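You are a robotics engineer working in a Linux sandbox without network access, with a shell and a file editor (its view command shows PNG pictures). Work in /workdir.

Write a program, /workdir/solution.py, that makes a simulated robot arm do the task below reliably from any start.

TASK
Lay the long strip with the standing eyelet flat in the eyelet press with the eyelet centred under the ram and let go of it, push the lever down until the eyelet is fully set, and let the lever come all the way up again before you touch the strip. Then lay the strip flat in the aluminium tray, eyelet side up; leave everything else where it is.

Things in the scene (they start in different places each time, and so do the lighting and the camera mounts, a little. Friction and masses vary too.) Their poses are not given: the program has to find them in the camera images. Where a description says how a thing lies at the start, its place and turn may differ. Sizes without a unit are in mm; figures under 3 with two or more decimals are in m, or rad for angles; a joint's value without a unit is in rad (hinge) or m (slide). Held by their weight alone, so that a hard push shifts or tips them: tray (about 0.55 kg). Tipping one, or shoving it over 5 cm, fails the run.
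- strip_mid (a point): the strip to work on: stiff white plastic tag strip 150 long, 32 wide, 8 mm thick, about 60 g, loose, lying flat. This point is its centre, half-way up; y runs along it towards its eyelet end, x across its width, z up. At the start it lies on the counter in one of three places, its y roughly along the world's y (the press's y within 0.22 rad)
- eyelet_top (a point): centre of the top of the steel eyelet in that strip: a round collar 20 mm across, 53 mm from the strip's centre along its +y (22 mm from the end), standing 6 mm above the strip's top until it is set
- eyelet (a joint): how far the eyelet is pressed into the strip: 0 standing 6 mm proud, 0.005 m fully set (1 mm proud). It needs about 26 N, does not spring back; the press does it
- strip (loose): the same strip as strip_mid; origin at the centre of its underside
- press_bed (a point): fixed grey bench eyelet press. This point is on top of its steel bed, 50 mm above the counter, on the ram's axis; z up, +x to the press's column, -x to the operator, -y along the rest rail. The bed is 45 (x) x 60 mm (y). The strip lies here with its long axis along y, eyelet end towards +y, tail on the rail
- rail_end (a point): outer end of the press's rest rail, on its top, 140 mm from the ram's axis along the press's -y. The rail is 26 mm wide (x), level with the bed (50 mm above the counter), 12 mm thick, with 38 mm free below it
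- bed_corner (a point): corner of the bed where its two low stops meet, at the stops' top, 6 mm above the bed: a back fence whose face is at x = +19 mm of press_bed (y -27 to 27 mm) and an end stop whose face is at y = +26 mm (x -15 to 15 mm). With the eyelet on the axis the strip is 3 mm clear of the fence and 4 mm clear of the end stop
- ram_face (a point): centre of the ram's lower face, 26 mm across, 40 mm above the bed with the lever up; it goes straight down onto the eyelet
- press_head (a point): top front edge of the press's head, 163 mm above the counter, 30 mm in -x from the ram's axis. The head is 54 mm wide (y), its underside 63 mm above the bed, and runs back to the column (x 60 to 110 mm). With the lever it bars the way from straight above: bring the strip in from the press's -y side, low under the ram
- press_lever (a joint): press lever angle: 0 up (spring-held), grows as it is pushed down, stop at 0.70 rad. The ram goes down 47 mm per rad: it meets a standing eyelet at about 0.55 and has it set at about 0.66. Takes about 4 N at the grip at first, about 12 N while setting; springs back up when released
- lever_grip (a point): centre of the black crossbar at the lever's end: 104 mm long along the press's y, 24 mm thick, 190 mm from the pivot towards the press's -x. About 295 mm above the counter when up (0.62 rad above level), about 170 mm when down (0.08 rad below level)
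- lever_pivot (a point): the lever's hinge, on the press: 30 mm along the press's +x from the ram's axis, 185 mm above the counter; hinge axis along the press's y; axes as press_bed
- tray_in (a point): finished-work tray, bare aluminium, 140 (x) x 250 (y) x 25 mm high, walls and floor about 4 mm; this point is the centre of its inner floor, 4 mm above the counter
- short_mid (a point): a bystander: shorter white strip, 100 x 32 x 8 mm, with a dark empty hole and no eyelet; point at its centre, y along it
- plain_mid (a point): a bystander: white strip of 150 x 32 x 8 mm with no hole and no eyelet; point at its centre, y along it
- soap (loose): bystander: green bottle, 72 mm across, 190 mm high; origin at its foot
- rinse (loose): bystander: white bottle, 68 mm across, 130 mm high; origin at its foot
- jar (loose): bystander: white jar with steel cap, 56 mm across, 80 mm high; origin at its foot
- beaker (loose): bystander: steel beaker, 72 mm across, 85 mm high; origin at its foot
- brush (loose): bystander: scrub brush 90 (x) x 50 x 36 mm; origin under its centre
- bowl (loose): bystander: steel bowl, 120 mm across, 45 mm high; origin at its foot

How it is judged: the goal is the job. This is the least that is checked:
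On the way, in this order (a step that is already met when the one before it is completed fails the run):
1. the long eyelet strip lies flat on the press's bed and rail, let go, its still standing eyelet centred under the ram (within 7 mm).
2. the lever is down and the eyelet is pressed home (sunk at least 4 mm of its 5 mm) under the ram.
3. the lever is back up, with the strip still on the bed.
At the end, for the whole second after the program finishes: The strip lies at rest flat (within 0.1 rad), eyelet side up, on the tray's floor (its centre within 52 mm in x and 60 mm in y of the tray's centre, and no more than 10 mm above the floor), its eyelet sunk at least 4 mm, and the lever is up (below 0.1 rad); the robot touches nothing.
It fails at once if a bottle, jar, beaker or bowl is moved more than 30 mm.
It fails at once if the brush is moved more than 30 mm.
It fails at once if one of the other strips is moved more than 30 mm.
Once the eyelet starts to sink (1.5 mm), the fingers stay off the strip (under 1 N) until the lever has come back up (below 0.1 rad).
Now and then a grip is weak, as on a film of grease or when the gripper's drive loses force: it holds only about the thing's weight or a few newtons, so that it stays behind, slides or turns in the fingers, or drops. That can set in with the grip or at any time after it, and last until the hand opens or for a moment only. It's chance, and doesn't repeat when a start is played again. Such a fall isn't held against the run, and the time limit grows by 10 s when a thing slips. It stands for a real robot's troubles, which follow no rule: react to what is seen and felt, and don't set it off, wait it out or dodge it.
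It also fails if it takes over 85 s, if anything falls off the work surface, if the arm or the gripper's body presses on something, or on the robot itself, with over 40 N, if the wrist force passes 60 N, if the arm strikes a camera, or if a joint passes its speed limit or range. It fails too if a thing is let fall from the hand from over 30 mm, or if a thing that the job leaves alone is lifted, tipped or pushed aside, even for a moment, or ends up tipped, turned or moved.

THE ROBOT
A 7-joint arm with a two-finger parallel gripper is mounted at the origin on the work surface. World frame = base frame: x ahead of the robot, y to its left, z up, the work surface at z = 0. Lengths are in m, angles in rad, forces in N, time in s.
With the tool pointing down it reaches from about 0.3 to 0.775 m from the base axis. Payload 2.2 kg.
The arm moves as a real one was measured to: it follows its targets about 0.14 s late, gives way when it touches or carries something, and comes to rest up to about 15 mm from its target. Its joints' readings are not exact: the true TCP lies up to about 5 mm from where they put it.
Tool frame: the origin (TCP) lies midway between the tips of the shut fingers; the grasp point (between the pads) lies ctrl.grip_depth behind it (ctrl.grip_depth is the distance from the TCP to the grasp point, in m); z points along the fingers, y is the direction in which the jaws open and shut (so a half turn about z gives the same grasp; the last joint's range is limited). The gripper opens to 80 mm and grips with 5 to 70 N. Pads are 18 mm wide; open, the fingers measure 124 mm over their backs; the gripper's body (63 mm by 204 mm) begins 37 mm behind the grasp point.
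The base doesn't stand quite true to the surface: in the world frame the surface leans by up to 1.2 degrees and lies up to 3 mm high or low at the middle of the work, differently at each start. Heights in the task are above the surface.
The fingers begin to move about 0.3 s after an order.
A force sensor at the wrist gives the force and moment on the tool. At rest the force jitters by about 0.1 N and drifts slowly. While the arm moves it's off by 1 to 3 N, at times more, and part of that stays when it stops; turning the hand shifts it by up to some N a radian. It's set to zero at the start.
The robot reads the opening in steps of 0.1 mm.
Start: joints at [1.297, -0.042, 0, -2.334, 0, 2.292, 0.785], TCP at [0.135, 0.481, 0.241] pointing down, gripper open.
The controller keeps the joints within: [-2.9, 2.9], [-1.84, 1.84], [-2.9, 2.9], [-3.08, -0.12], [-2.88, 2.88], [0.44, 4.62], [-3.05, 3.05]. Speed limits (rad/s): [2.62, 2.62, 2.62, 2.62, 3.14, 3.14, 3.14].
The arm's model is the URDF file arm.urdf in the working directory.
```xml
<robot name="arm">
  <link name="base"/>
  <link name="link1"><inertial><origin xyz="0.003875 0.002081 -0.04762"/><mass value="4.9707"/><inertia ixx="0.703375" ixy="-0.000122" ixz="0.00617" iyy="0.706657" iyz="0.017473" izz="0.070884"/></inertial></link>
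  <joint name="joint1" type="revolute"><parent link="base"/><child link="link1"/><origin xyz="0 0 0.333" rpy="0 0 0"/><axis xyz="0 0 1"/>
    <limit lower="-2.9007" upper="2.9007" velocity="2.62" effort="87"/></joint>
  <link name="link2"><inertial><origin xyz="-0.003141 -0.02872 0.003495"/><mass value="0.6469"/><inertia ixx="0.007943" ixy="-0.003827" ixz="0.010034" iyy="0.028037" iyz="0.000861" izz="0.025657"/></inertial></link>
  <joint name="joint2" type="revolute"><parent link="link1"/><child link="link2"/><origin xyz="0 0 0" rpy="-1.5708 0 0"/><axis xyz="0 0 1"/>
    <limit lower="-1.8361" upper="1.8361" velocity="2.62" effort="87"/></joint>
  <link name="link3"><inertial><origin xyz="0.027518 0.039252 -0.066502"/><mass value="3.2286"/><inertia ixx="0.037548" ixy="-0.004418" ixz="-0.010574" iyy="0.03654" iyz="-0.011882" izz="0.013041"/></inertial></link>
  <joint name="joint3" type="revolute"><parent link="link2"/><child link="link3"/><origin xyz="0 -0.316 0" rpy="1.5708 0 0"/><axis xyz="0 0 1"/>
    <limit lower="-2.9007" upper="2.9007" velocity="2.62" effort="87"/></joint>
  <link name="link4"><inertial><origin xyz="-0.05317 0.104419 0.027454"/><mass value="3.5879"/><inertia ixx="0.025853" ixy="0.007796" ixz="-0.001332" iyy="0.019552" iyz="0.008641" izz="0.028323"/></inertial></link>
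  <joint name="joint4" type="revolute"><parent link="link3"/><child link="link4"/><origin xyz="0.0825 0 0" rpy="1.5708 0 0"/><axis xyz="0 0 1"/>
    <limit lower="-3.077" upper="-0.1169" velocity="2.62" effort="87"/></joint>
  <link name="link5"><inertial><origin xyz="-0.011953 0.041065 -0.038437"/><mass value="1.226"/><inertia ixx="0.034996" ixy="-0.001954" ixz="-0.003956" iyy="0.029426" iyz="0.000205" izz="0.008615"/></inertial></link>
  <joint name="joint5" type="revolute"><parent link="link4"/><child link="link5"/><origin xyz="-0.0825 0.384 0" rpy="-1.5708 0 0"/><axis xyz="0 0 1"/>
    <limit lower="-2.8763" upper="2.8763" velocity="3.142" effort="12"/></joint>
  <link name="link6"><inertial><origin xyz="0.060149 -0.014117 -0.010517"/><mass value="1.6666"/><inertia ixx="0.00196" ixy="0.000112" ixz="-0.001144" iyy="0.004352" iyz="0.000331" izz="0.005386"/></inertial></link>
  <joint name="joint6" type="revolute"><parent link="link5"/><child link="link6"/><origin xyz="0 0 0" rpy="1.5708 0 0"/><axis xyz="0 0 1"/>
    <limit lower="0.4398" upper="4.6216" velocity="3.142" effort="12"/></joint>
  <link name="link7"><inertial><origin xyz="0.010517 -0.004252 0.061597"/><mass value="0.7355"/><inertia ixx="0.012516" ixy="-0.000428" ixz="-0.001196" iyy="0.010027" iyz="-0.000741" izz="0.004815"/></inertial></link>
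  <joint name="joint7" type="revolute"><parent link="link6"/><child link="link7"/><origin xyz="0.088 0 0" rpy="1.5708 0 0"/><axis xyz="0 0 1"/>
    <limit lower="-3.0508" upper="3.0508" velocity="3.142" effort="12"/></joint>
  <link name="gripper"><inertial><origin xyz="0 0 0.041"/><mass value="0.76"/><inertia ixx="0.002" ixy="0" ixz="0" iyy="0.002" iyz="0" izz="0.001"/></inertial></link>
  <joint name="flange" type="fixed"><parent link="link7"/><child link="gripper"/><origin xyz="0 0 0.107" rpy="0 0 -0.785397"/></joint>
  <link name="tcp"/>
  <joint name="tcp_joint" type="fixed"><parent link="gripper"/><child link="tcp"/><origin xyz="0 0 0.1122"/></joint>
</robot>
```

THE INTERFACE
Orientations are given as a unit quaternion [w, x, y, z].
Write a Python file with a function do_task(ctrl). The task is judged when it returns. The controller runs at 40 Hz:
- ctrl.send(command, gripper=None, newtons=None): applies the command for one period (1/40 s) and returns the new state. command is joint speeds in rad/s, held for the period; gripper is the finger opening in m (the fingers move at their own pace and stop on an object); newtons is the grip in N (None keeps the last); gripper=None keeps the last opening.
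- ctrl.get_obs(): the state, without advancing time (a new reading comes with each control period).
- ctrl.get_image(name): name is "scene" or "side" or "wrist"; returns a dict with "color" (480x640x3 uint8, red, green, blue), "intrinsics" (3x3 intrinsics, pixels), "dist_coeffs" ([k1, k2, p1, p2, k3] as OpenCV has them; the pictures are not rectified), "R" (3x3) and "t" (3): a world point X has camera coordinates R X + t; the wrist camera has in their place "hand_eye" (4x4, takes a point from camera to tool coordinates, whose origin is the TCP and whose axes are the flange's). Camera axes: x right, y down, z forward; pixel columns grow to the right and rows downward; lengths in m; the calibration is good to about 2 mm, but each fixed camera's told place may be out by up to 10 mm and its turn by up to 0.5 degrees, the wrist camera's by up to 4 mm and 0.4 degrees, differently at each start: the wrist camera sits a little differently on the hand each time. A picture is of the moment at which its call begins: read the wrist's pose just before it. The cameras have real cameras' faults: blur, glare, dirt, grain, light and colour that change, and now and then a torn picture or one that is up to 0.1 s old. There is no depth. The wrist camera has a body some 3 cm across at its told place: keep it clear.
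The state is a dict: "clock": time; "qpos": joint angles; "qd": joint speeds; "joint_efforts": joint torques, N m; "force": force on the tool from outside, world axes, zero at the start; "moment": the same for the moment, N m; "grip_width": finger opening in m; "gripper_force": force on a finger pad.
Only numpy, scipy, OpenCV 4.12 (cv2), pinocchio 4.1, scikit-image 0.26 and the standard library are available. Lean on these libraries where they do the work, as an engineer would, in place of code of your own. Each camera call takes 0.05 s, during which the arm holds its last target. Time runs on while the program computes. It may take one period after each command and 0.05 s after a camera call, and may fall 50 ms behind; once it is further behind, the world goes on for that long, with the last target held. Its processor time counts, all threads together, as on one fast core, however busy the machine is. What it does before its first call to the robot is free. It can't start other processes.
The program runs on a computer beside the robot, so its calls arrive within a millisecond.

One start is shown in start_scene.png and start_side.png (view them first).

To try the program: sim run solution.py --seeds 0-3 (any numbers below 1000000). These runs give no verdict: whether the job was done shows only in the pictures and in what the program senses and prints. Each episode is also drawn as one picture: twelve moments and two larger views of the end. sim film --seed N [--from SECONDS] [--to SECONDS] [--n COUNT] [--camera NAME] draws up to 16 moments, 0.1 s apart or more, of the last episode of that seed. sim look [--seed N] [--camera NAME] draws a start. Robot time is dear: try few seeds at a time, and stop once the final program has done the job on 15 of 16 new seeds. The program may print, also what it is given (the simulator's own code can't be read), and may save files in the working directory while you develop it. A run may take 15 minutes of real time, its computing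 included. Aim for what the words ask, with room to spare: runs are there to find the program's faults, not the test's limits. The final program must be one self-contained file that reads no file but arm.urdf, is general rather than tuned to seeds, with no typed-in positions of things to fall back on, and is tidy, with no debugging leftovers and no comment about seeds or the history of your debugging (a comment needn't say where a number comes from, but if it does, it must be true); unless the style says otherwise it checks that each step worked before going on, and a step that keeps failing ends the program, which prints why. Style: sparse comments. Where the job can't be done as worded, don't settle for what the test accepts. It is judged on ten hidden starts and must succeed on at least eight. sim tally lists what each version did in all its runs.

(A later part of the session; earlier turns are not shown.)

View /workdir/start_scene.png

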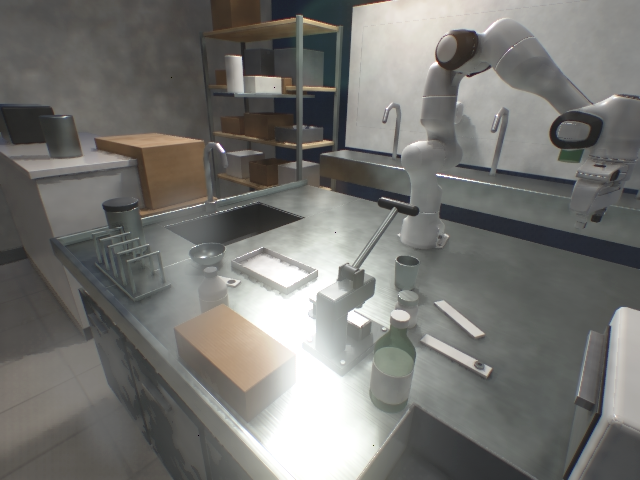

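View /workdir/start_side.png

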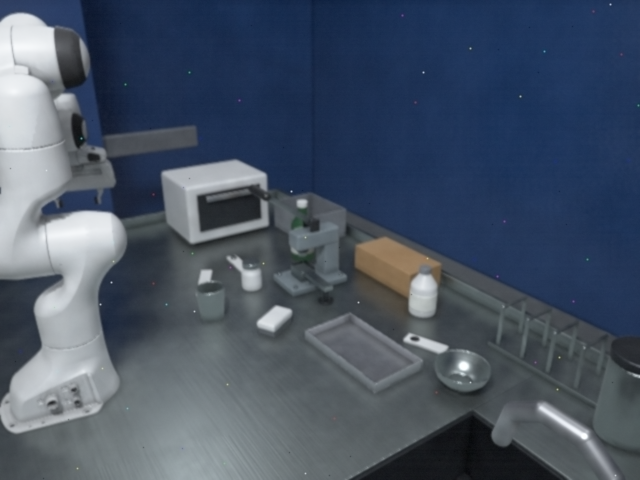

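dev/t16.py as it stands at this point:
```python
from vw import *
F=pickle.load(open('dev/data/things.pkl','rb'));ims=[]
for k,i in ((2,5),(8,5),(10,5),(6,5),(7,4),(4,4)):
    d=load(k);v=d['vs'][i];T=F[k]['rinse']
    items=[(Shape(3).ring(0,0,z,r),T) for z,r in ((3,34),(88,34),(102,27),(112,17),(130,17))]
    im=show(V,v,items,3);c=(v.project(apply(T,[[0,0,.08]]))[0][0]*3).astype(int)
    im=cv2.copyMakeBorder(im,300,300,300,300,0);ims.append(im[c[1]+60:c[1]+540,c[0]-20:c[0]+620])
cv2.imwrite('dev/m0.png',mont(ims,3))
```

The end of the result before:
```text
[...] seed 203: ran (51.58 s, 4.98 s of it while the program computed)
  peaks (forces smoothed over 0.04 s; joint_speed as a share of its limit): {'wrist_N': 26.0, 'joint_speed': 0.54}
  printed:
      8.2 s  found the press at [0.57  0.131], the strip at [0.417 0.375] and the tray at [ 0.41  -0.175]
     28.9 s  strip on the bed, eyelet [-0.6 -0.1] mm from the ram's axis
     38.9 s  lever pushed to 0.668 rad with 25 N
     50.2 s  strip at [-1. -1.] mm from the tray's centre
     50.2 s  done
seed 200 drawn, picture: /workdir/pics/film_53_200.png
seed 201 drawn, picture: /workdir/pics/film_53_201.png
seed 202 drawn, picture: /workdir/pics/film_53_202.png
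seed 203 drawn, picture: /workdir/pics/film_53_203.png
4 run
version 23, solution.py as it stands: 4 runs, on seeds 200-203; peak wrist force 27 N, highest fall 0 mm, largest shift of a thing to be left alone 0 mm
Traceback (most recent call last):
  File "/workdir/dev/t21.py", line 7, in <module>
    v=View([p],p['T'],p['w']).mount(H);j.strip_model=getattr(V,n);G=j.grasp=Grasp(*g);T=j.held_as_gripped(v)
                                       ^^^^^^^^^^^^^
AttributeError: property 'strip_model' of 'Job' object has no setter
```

```bash
cd /workdir && cat > dev/ends.py <<'P'
import cv2,glob,sys,os,numpy as np
ims=[]
for s in sys.argv[1:]:
    f=max(glob.glob(f'pics/film_*_{s}.png'),key=os.path.getmtime);im=cv2.imread(f)[675:].copy();cv2.putText(im,s,(520,30),0,.9,(0,255,255),2);ims.append(cv2.resize(im,None,fx=.75,fy=.75,interpolation=cv2.INTER_AREA))
cv2.imwrite('dev/m0.png',np.vstack([np.hstack(ims[i:i+2]) for i in range(0,len(ims),2)]))
P
sim run solution.py --seeds 204-207 | grep -v "drawn\|printed"; sim tally | tail -1; python3 dev/ends.py 200 201 202 203 204 205 206 207
```

View /workdir/dev/m0.png

```text
seed 204: ran (50.88 s, 5.0 s of it while the program computed)
  peaks (forces smoothed over 0.04 s; joint_speed as a share of its limit): {'wrist_N': 26.14, 'joint_speed': 0.56}
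      8.2 s  found the press at [ 0.601 -0.002], the strip at [0.404 0.3  ] and the tray at [ 0.516 -0.333]
     27.9 s  strip on the bed, eyelet [-0.8 -1.2] mm from the ram's axis
     37.8 s  lever pushed to 0.655 rad with 25 N
     49.5 s  strip at [-1. 20.] mm from the tray's centre
     49.5 s  done
seed 205: ran (50.53 s, 4.48 s of it while the program computed)
  peaks (forces smoothed over 0.04 s; joint_speed as a share of its limit): {'wrist_N': 25.68, 'joint_speed': 0.54}
      8.2 s  found the press at [ 0.591 -0.098], the strip at [0.489 0.429] and the tray at [ 0.362 -0.21 ]
     27.7 s  strip on the bed, eyelet [-0.8 -0.8] mm from the ram's axis
     37.6 s  lever pushed to 0.663 rad with 25 N
     49.2 s  strip at [-0. -0.] mm from the tray's centre
     49.2 s  done
seed 206: ran (53.3 s, 4.85 s of it while the program computed)
  peaks (forces smoothed over 0.04 s; joint_speed as a share of its limit): {'wrist_N': 27.27, 'joint_speed': 0.54}
      8.2 s  found the press at [ 0.554 -0.007], the strip at [0.438 0.299] and the tray at [ 0.385 -0.225]
     27.4 s  strip on the bed, eyelet [-0.6  0.4] mm from the ram's axis
     37.3 s  lever pushed to 0.671 rad with 25 N
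     45.0 s  the strip has moved in the fingers
     51.9 s  strip at [ 25. -10.] mm from the tray's centre
     51.9 s  done
seed 207: ran (49.04 s, 4.32 s of it while the program computed)
  peaks (forces smoothed over 0.04 s; joint_speed as a share of its limit): {'wrist_N': 26.16, 'joint_speed': 0.55}
      8.2 s  found the press at [0.561 0.076], the strip at [ 0.651 -0.199] and the tray at [ 0.497 -0.303]
     25.9 s  strip on the bed, eyelet [-0.8 -0.8] mm from the ram's axis
     36.0 s  lever pushed to 0.659 rad with 25 N
     47.7 s  strip at [-1. -0.] mm from the tray's centre
     47.7 s  done
4 run
version 23, solution.py as it stands: 8 runs, on seeds 200-207; peak wrist force 27 N, highest fall 0 mm, largest shift of a thing to be left alone 0 mm
```

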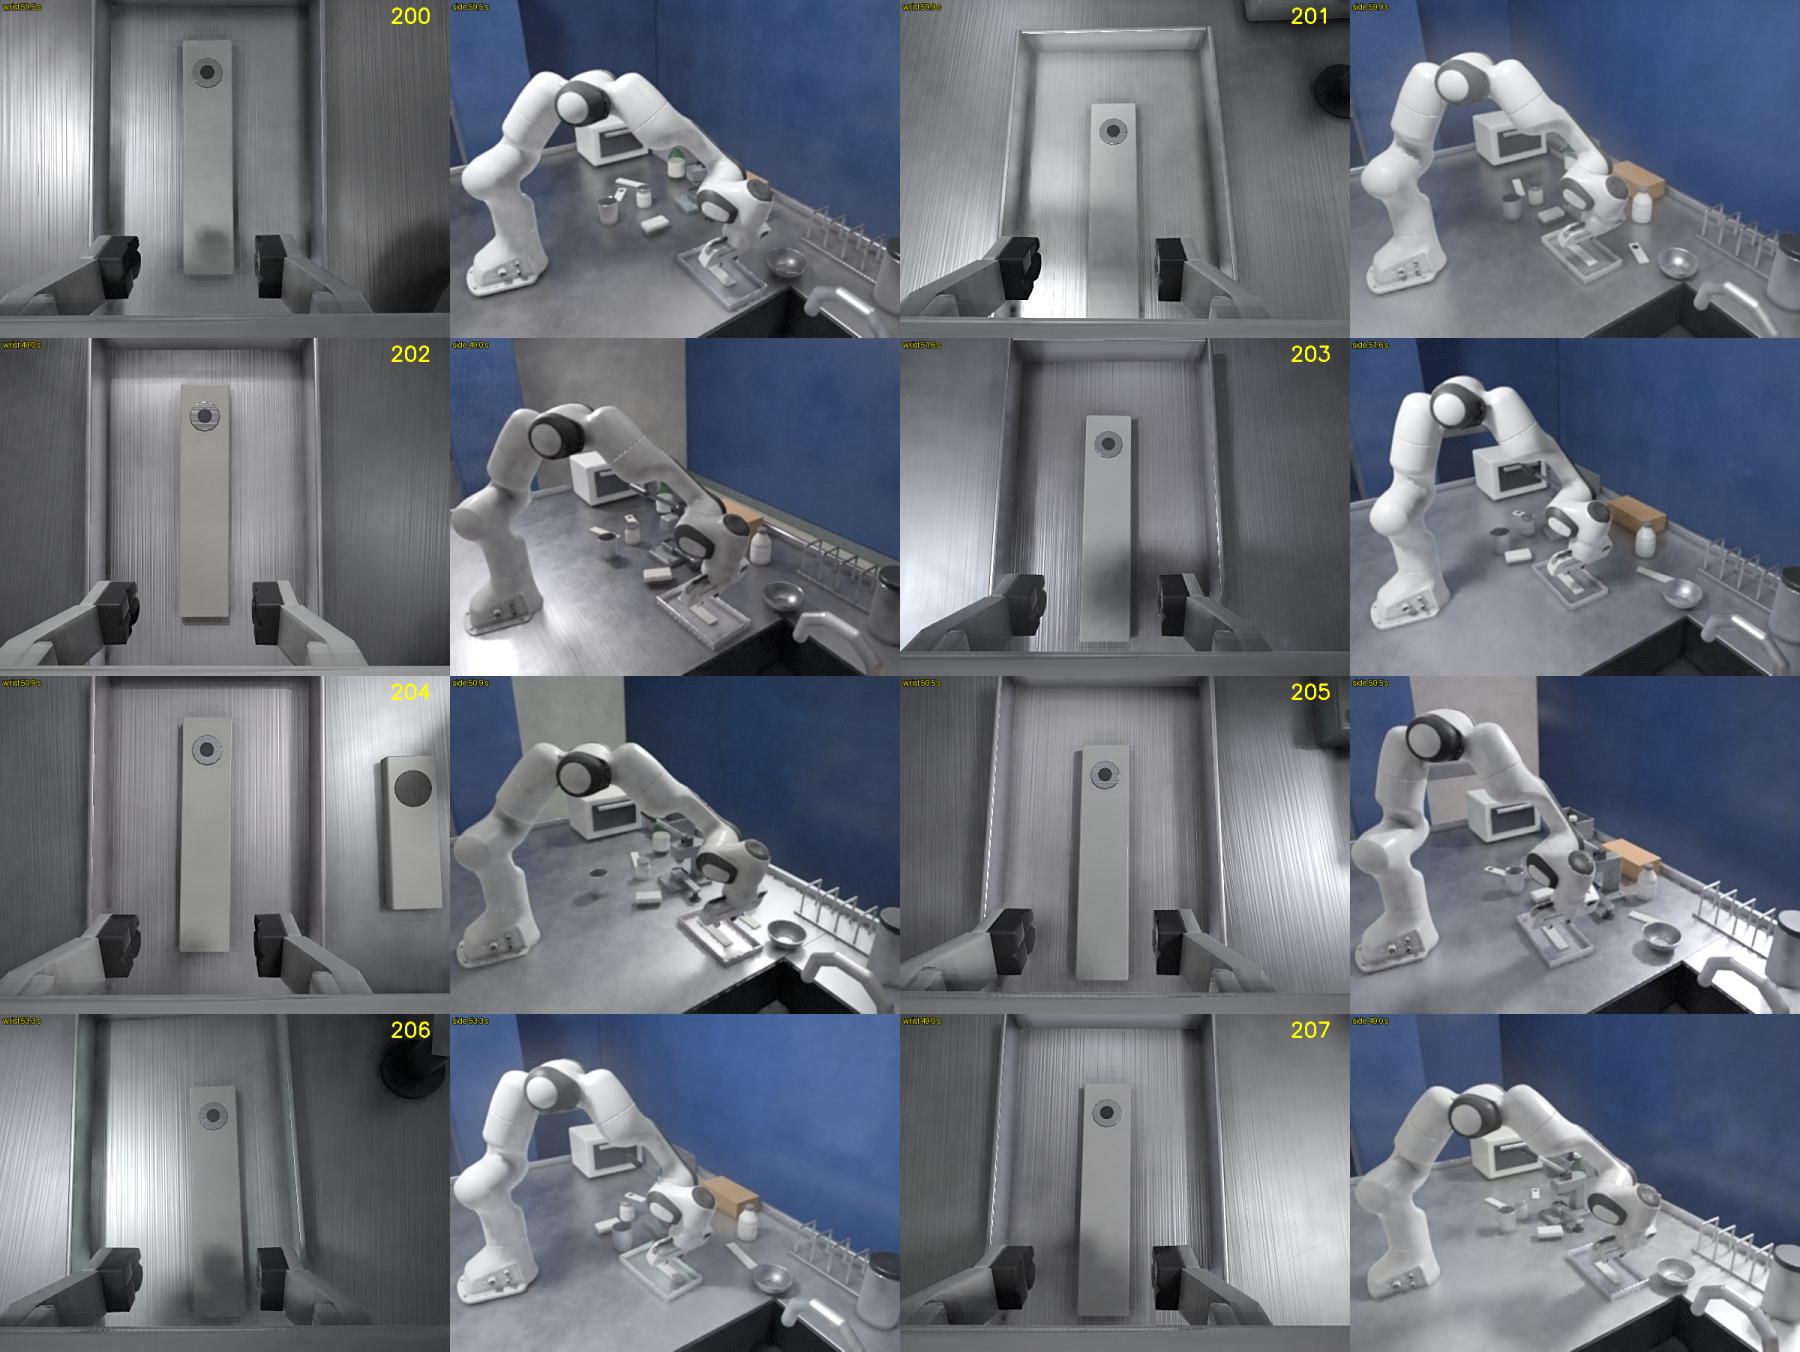

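```bash
cd /workdir && sim run solution.py --seeds 208-211 | grep -v "drawn\|printed"; sim tally | tail -1
```

```text
seed 208: ran (57.88 s, 4.58 s of it while the program computed)
  peaks (forces smoothed over 0.04 s; joint_speed as a share of its limit): {'wrist_N': 27.19, 'joint_speed': 0.54}
      8.2 s  found the press at [ 0.539 -0.036], the strip at [ 0.54  -0.362] and the tray at [ 0.357 -0.237]
     13.7 s  no room to take the strip as the press needs it; moving it to [ 0.62 -0.25]
     35.2 s  strip on the bed, eyelet [-0.7 -0.9] mm from the ram's axis
     45.1 s  lever pushed to 0.668 rad with 26 N
     56.5 s  strip at [-1.  0.] mm from the tray's centre
     56.5 s  done
seed 209: ran (61.04 s, 5.19 s of it while the program computed)
  peaks (forces smoothed over 0.04 s; joint_speed as a share of its limit): {'wrist_N': 25.7, 'joint_speed': 0.54}
      8.2 s  found the press at [0.658 0.016], the strip at [0.478 0.259] and the tray at [ 0.498 -0.301]
     13.9 s  no room to take the strip as the press needs it; moving it to [0.42 0.35]
     38.2 s  strip on the bed, eyelet [-0.3 -1.1] mm from the ram's axis
     48.1 s  lever pushed to 0.657 rad with 26 N
     59.7 s  strip at [-1. -0.] mm from the tray's centre
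     59.7 s  done
seed 210: ran (57.56 s, 4.71 s of it while the program computed)
  peaks (forces smoothed over 0.04 s; joint_speed as a share of its limit): {'wrist_N': 24.91, 'joint_speed': 0.54}
      8.2 s  found the press at [0.611 0.047], the strip at [ 0.548 -0.371] and the tray at [ 0.386 -0.2  ]
     13.7 s  no room to take the strip as the press needs it; moving it to [ 0.57  -0.275]
     34.8 s  strip on the bed, eyelet [-0.7 -0.2] mm from the ram's axis
     44.6 s  lever pushed to 0.657 rad with 24 N
     56.2 s  strip at [-0.  0.] mm from the tray's centre
     56.2 s  done
seed 211: ran (53.99 s, 4.72 s of it while the program computed)
  peaks (forces smoothed over 0.04 s; joint_speed as a share of its limit): {'wrist_N': 26.44, 'joint_speed': 0.54}
      8.2 s  found the press at [ 0.584 -0.029], the strip at [0.596 0.28 ] and the tray at [ 0.396 -0.249]
     27.7 s  strip on the bed, eyelet [-1.  -1.8] mm from the ram's axis
     37.7 s  lever pushed to 0.665 rad with 26 N
     45.4 s  the strip has moved in the fingers
     52.6 s  strip at [ -1. -10.] mm from the tray's centre
     52.6 s  done
4 run
version 23, solution.py as it stands: 12 runs, on seeds 200-211; peak wrist force 27 N, highest fall 0 mm, largest shift of a thing to be left alone 0 mm
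```

```bash
cd /workdir && sim run solution.py --seeds 212-215 | grep -v "drawn\|printed"; sim tally | tail -1; python3 dev/ends.py 208 209 210 211 212 213 214 215
```

View /workdir/dev/m0.png

```text
seed 212: ran (70.97 s, 6.09 s of it while the program computed)
  peaks (forces smoothed over 0.04 s; joint_speed as a share of its limit): {'wrist_N': 7.01, 'joint_speed': 0.54}
      8.2 s  found the press at [0.662 0.116], the strip at [ 0.531 -0.403] and the tray at [ 0.375 -0.329]
     13.6 s  no room to take the strip as the press needs it; moving it to [ 0.57 -0.25]
     29.2 s  the strip has moved in the fingers
     38.6 s  the strip has moved in the fingers
     48.0 s  the strip has moved in the fingers
     57.4 s  the strip has moved in the fingers
     66.8 s  the strip has moved in the fingers
     69.7 s  stopped: couldn't centre the strip in the press in 5 tries
seed 213: ran (66.95 s, 5.53 s of it while the program computed)
  peaks (forces smoothed over 0.04 s; joint_speed as a share of its limit): {'wrist_N': 27.0, 'joint_speed': 0.55}
      8.2 s  found the press at [0.615 0.002], the strip at [ 0.609 -0.302] and the tray at [ 0.467 -0.293]
     13.5 s  no room to take the strip as the press needs it; moving it to [0.345 0.3  ]
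     38.7 s  strip on the bed, eyelet [-0.5 -0.9] mm from the ram's axis
     48.6 s  lever pushed to 0.660 rad with 26 N
     53.6 s  the strip left the fingers
     65.6 s  strip at [4. 0.] mm from the tray's centre
     65.6 s  done
seed 214: ran (51.15 s, 4.97 s of it while the program computed)
  peaks (forces smoothed over 0.04 s; joint_speed as a share of its limit): {'wrist_N': 26.25, 'joint_speed': 0.54}
      8.2 s  found the press at [ 0.621 -0.032], the strip at [0.625 0.214] and the tray at [ 0.446 -0.358]
     27.6 s  strip on the bed, eyelet [-0.7 -2.2] mm from the ram's axis
     37.6 s  lever pushed to 0.668 rad with 25 N
     49.8 s  strip at [ 4. 19.] mm from the tray's centre
     49.8 s  done
seed 215: ran (50.83 s, 4.65 s of it while the program computed)
  peaks (forces smoothed over 0.04 s; joint_speed as a share of its limit): {'wrist_N': 25.57, 'joint_speed': 0.54}
      8.2 s  found the press at [ 0.652 -0.112], the strip at [0.448 0.36 ] and the tray at [ 0.489 -0.34 ]
     27.8 s  strip on the bed, eyelet [-0.7 -0.3] mm from the ram's axis
     37.7 s  lever pushed to 0.665 rad with 23 N
     49.5 s  strip at [-1. 20.] mm from the tray's centre
     49.5 s  done
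4 run
version 23, solution.py as it stands: 16 runs, on seeds 200-215; peak wrist force 27 N, highest fall 0 mm, largest shift of a thing to be left alone 0 mm
```

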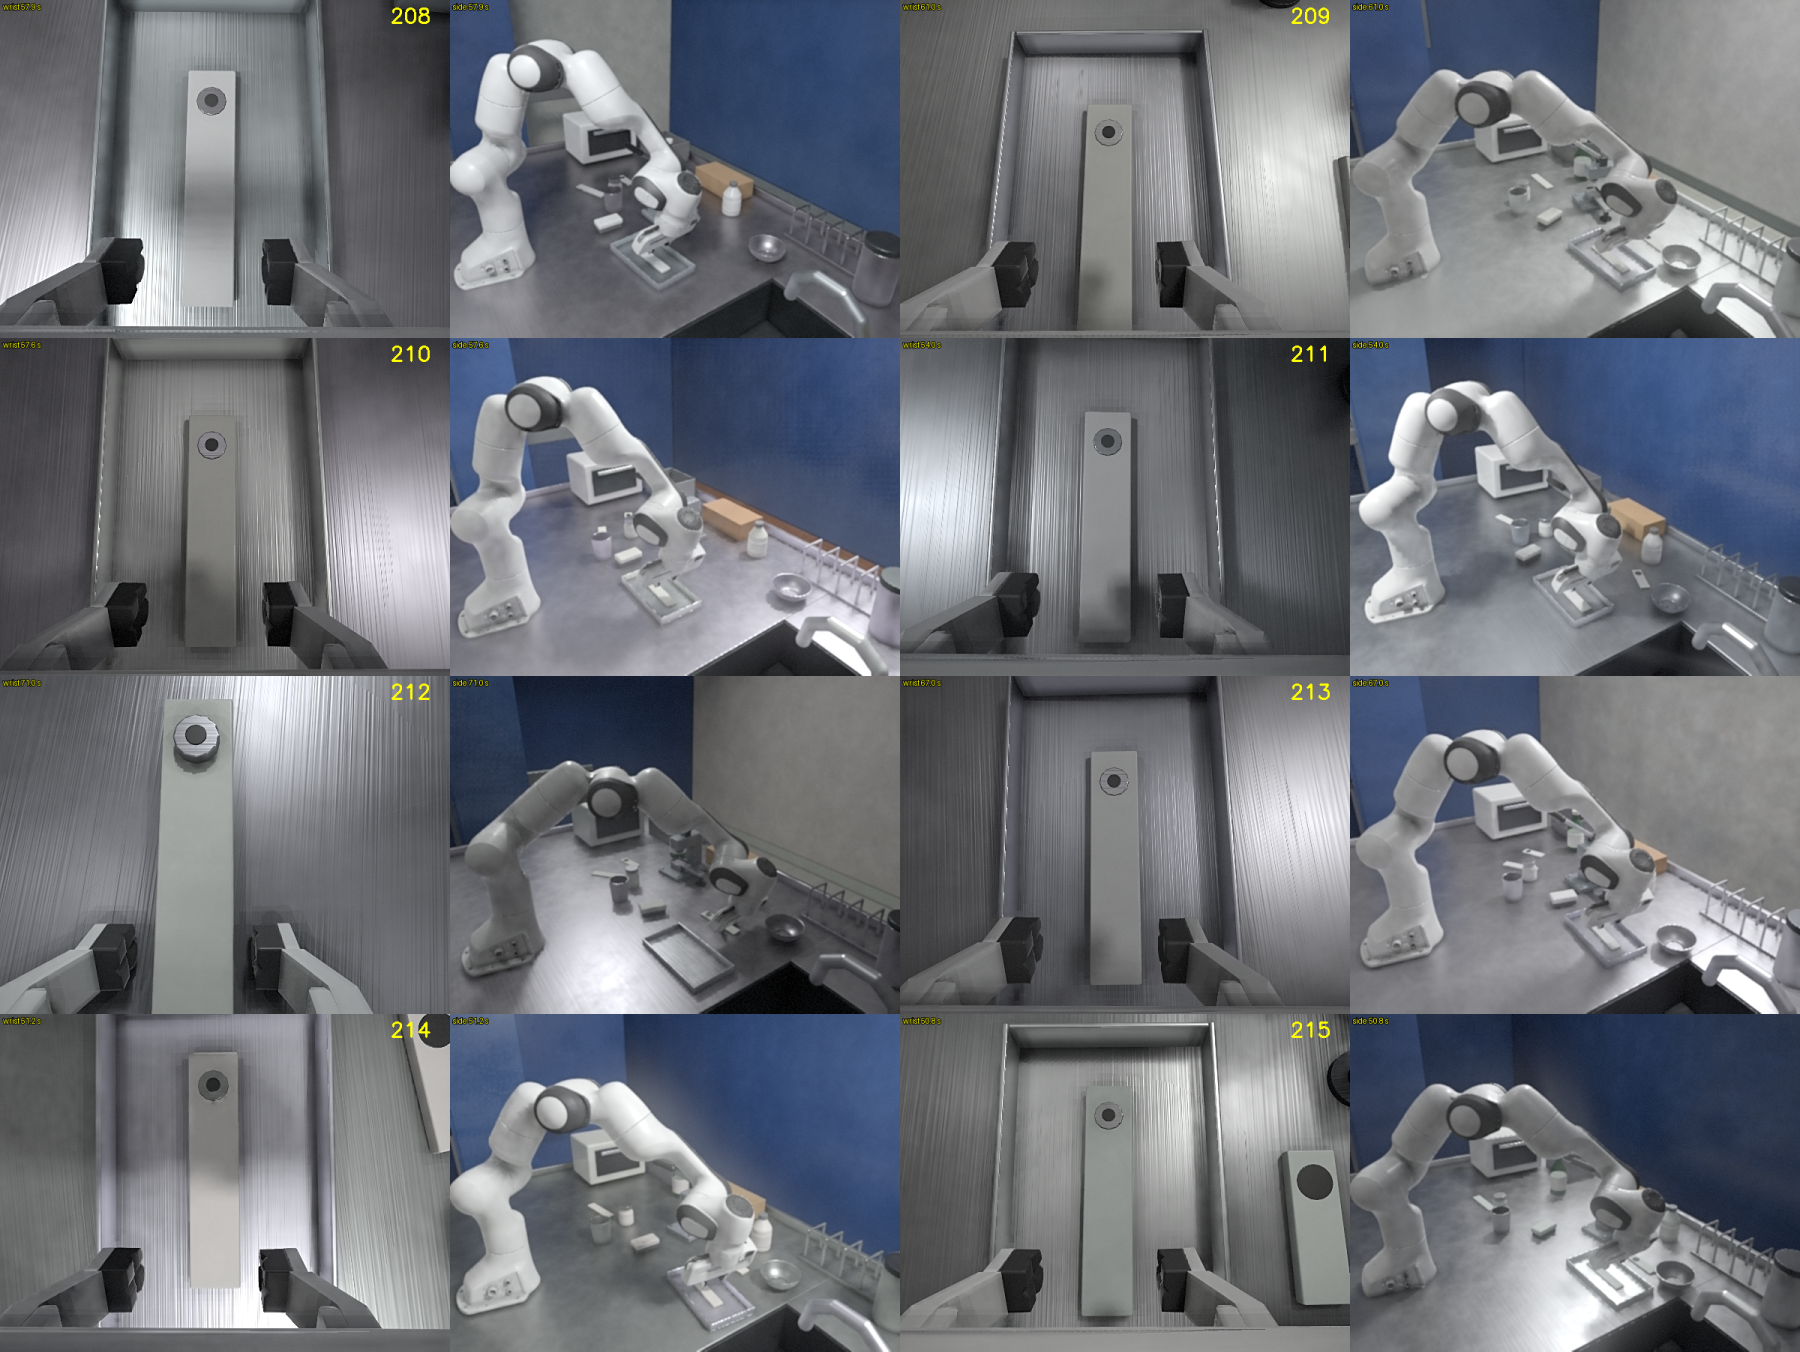

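```bash
cd /workdir && a=$(sim film --seed 212 --from 27.3 --to 38.5 --n 12 --camera wrist | cut -d' ' -f2); b=$(sim film --seed 206 --from 42.5 --to 45 --n 2 --camera wrist| cut -d' ' -f2); c=$(sim film --seed 211 --from 42.9 --to 45.4 --n 2 --camera wrist| cut -d' ' -f2); d=$(sim film --seed 213 --from 52.6 --to 54.2 --n 2 --camera wrist| cut -d' ' -f2); python3 - $a $b $c $d <<'P'
import cv2,sys,numpy as np
I=[cv2.imread(f) for f in sys.argv[1:]]
row=np.hstack([cv2.resize(i,(600,225),interpolation=cv2.INTER_AREA) for i in I[1:]])
cv2.imwrite('dev/m0.png',np.vstack([cv2.resize(I[0],(1800,I[0].shape[0]*3//2)),row]))
P
sim tally | tail -12; grep -n "open(\|dev/\|seed" solution.py
```

View /workdir/dev/m0.png

```text
version 12, dev/try.py: 1 runs, on seeds 10; peak wrist force 6 N, highest fall 220 mm, largest shift of a thing to be left alone 0 mm
version 13, solution.py: 4 runs, on seeds 100-103; peak wrist force 27 N, highest fall 10 mm, largest shift of a thing to be left alone 0 mm
version 14, dev/try.py: 2 runs, on seeds 100-101; peak wrist force 4 N, highest fall 0 mm, largest shift of a thing to be left alone 0 mm
version 15, dev/try.py: 1 runs, on seeds 101; peak wrist force 27 N, highest fall 2 mm, largest shift of a thing to be left alone 0 mm
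version 16, dev/try.py: 2 runs, on seeds 100,103; peak wrist force 26 N, highest fall 11 mm, largest shift of a thing to be left alone 0 mm
version 17, dev/try.py: 1 runs, on seeds 104; peak wrist force 29 N, highest fall 27 mm, largest shift of a thing to be left alone 0 mm
version 18, dev/try.py: 1 runs, on seeds 104; peak wrist force 10 N, highest fall 12 mm, largest shift of a thing to be left alone 0 mm
version 19, dev/try.py: 1 runs, on seeds 104; peak wrist force 8 N, highest fall 6 mm, largest shift of a thing to be left alone 0 mm
version 20, dev/try.py: 1 runs, on seeds 104; peak wrist force 5 N, highest fall 5 mm, largest shift of a thing to be left alone 0 mm
version 21, dev/try.py: 1 runs, on seeds 104; peak wrist force 26 N, highest fall 25 mm, largest shift of a thing to be left alone 0 mm
version 22, dev/try.py: 1 runs, on seeds 104; peak wrist force 26 N, highest fall 5 mm, largest shift of a thing to be left alone 0 mm
version 23, solution.py as it stands: 16 runs, on seeds 200-215; peak wrist force 27 N, highest fall 0 mm, largest shift of a thing to be left alone 0 mm
1155:    def move_into_the_open(self, next_grasp):
1166:            self.move_into_the_open(grasp)
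```

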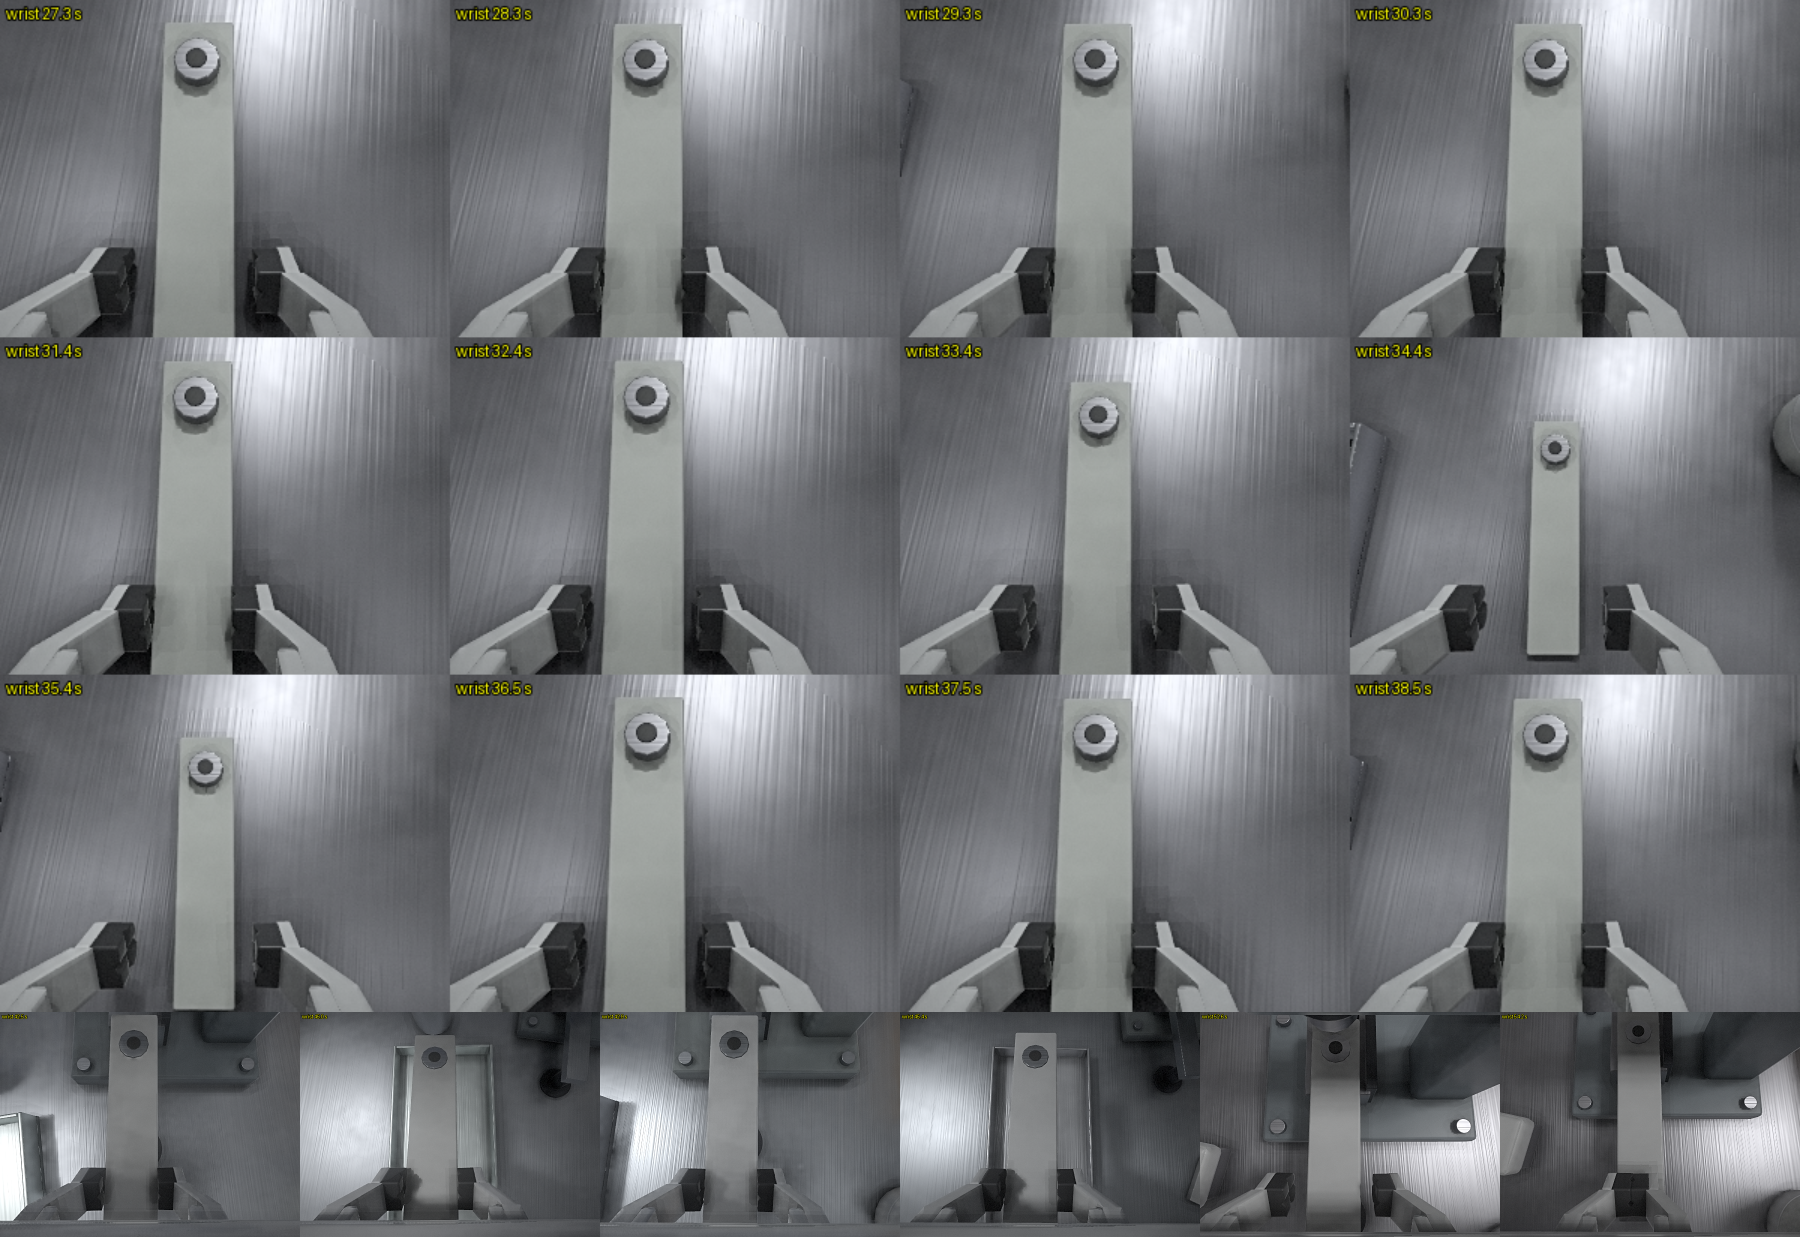

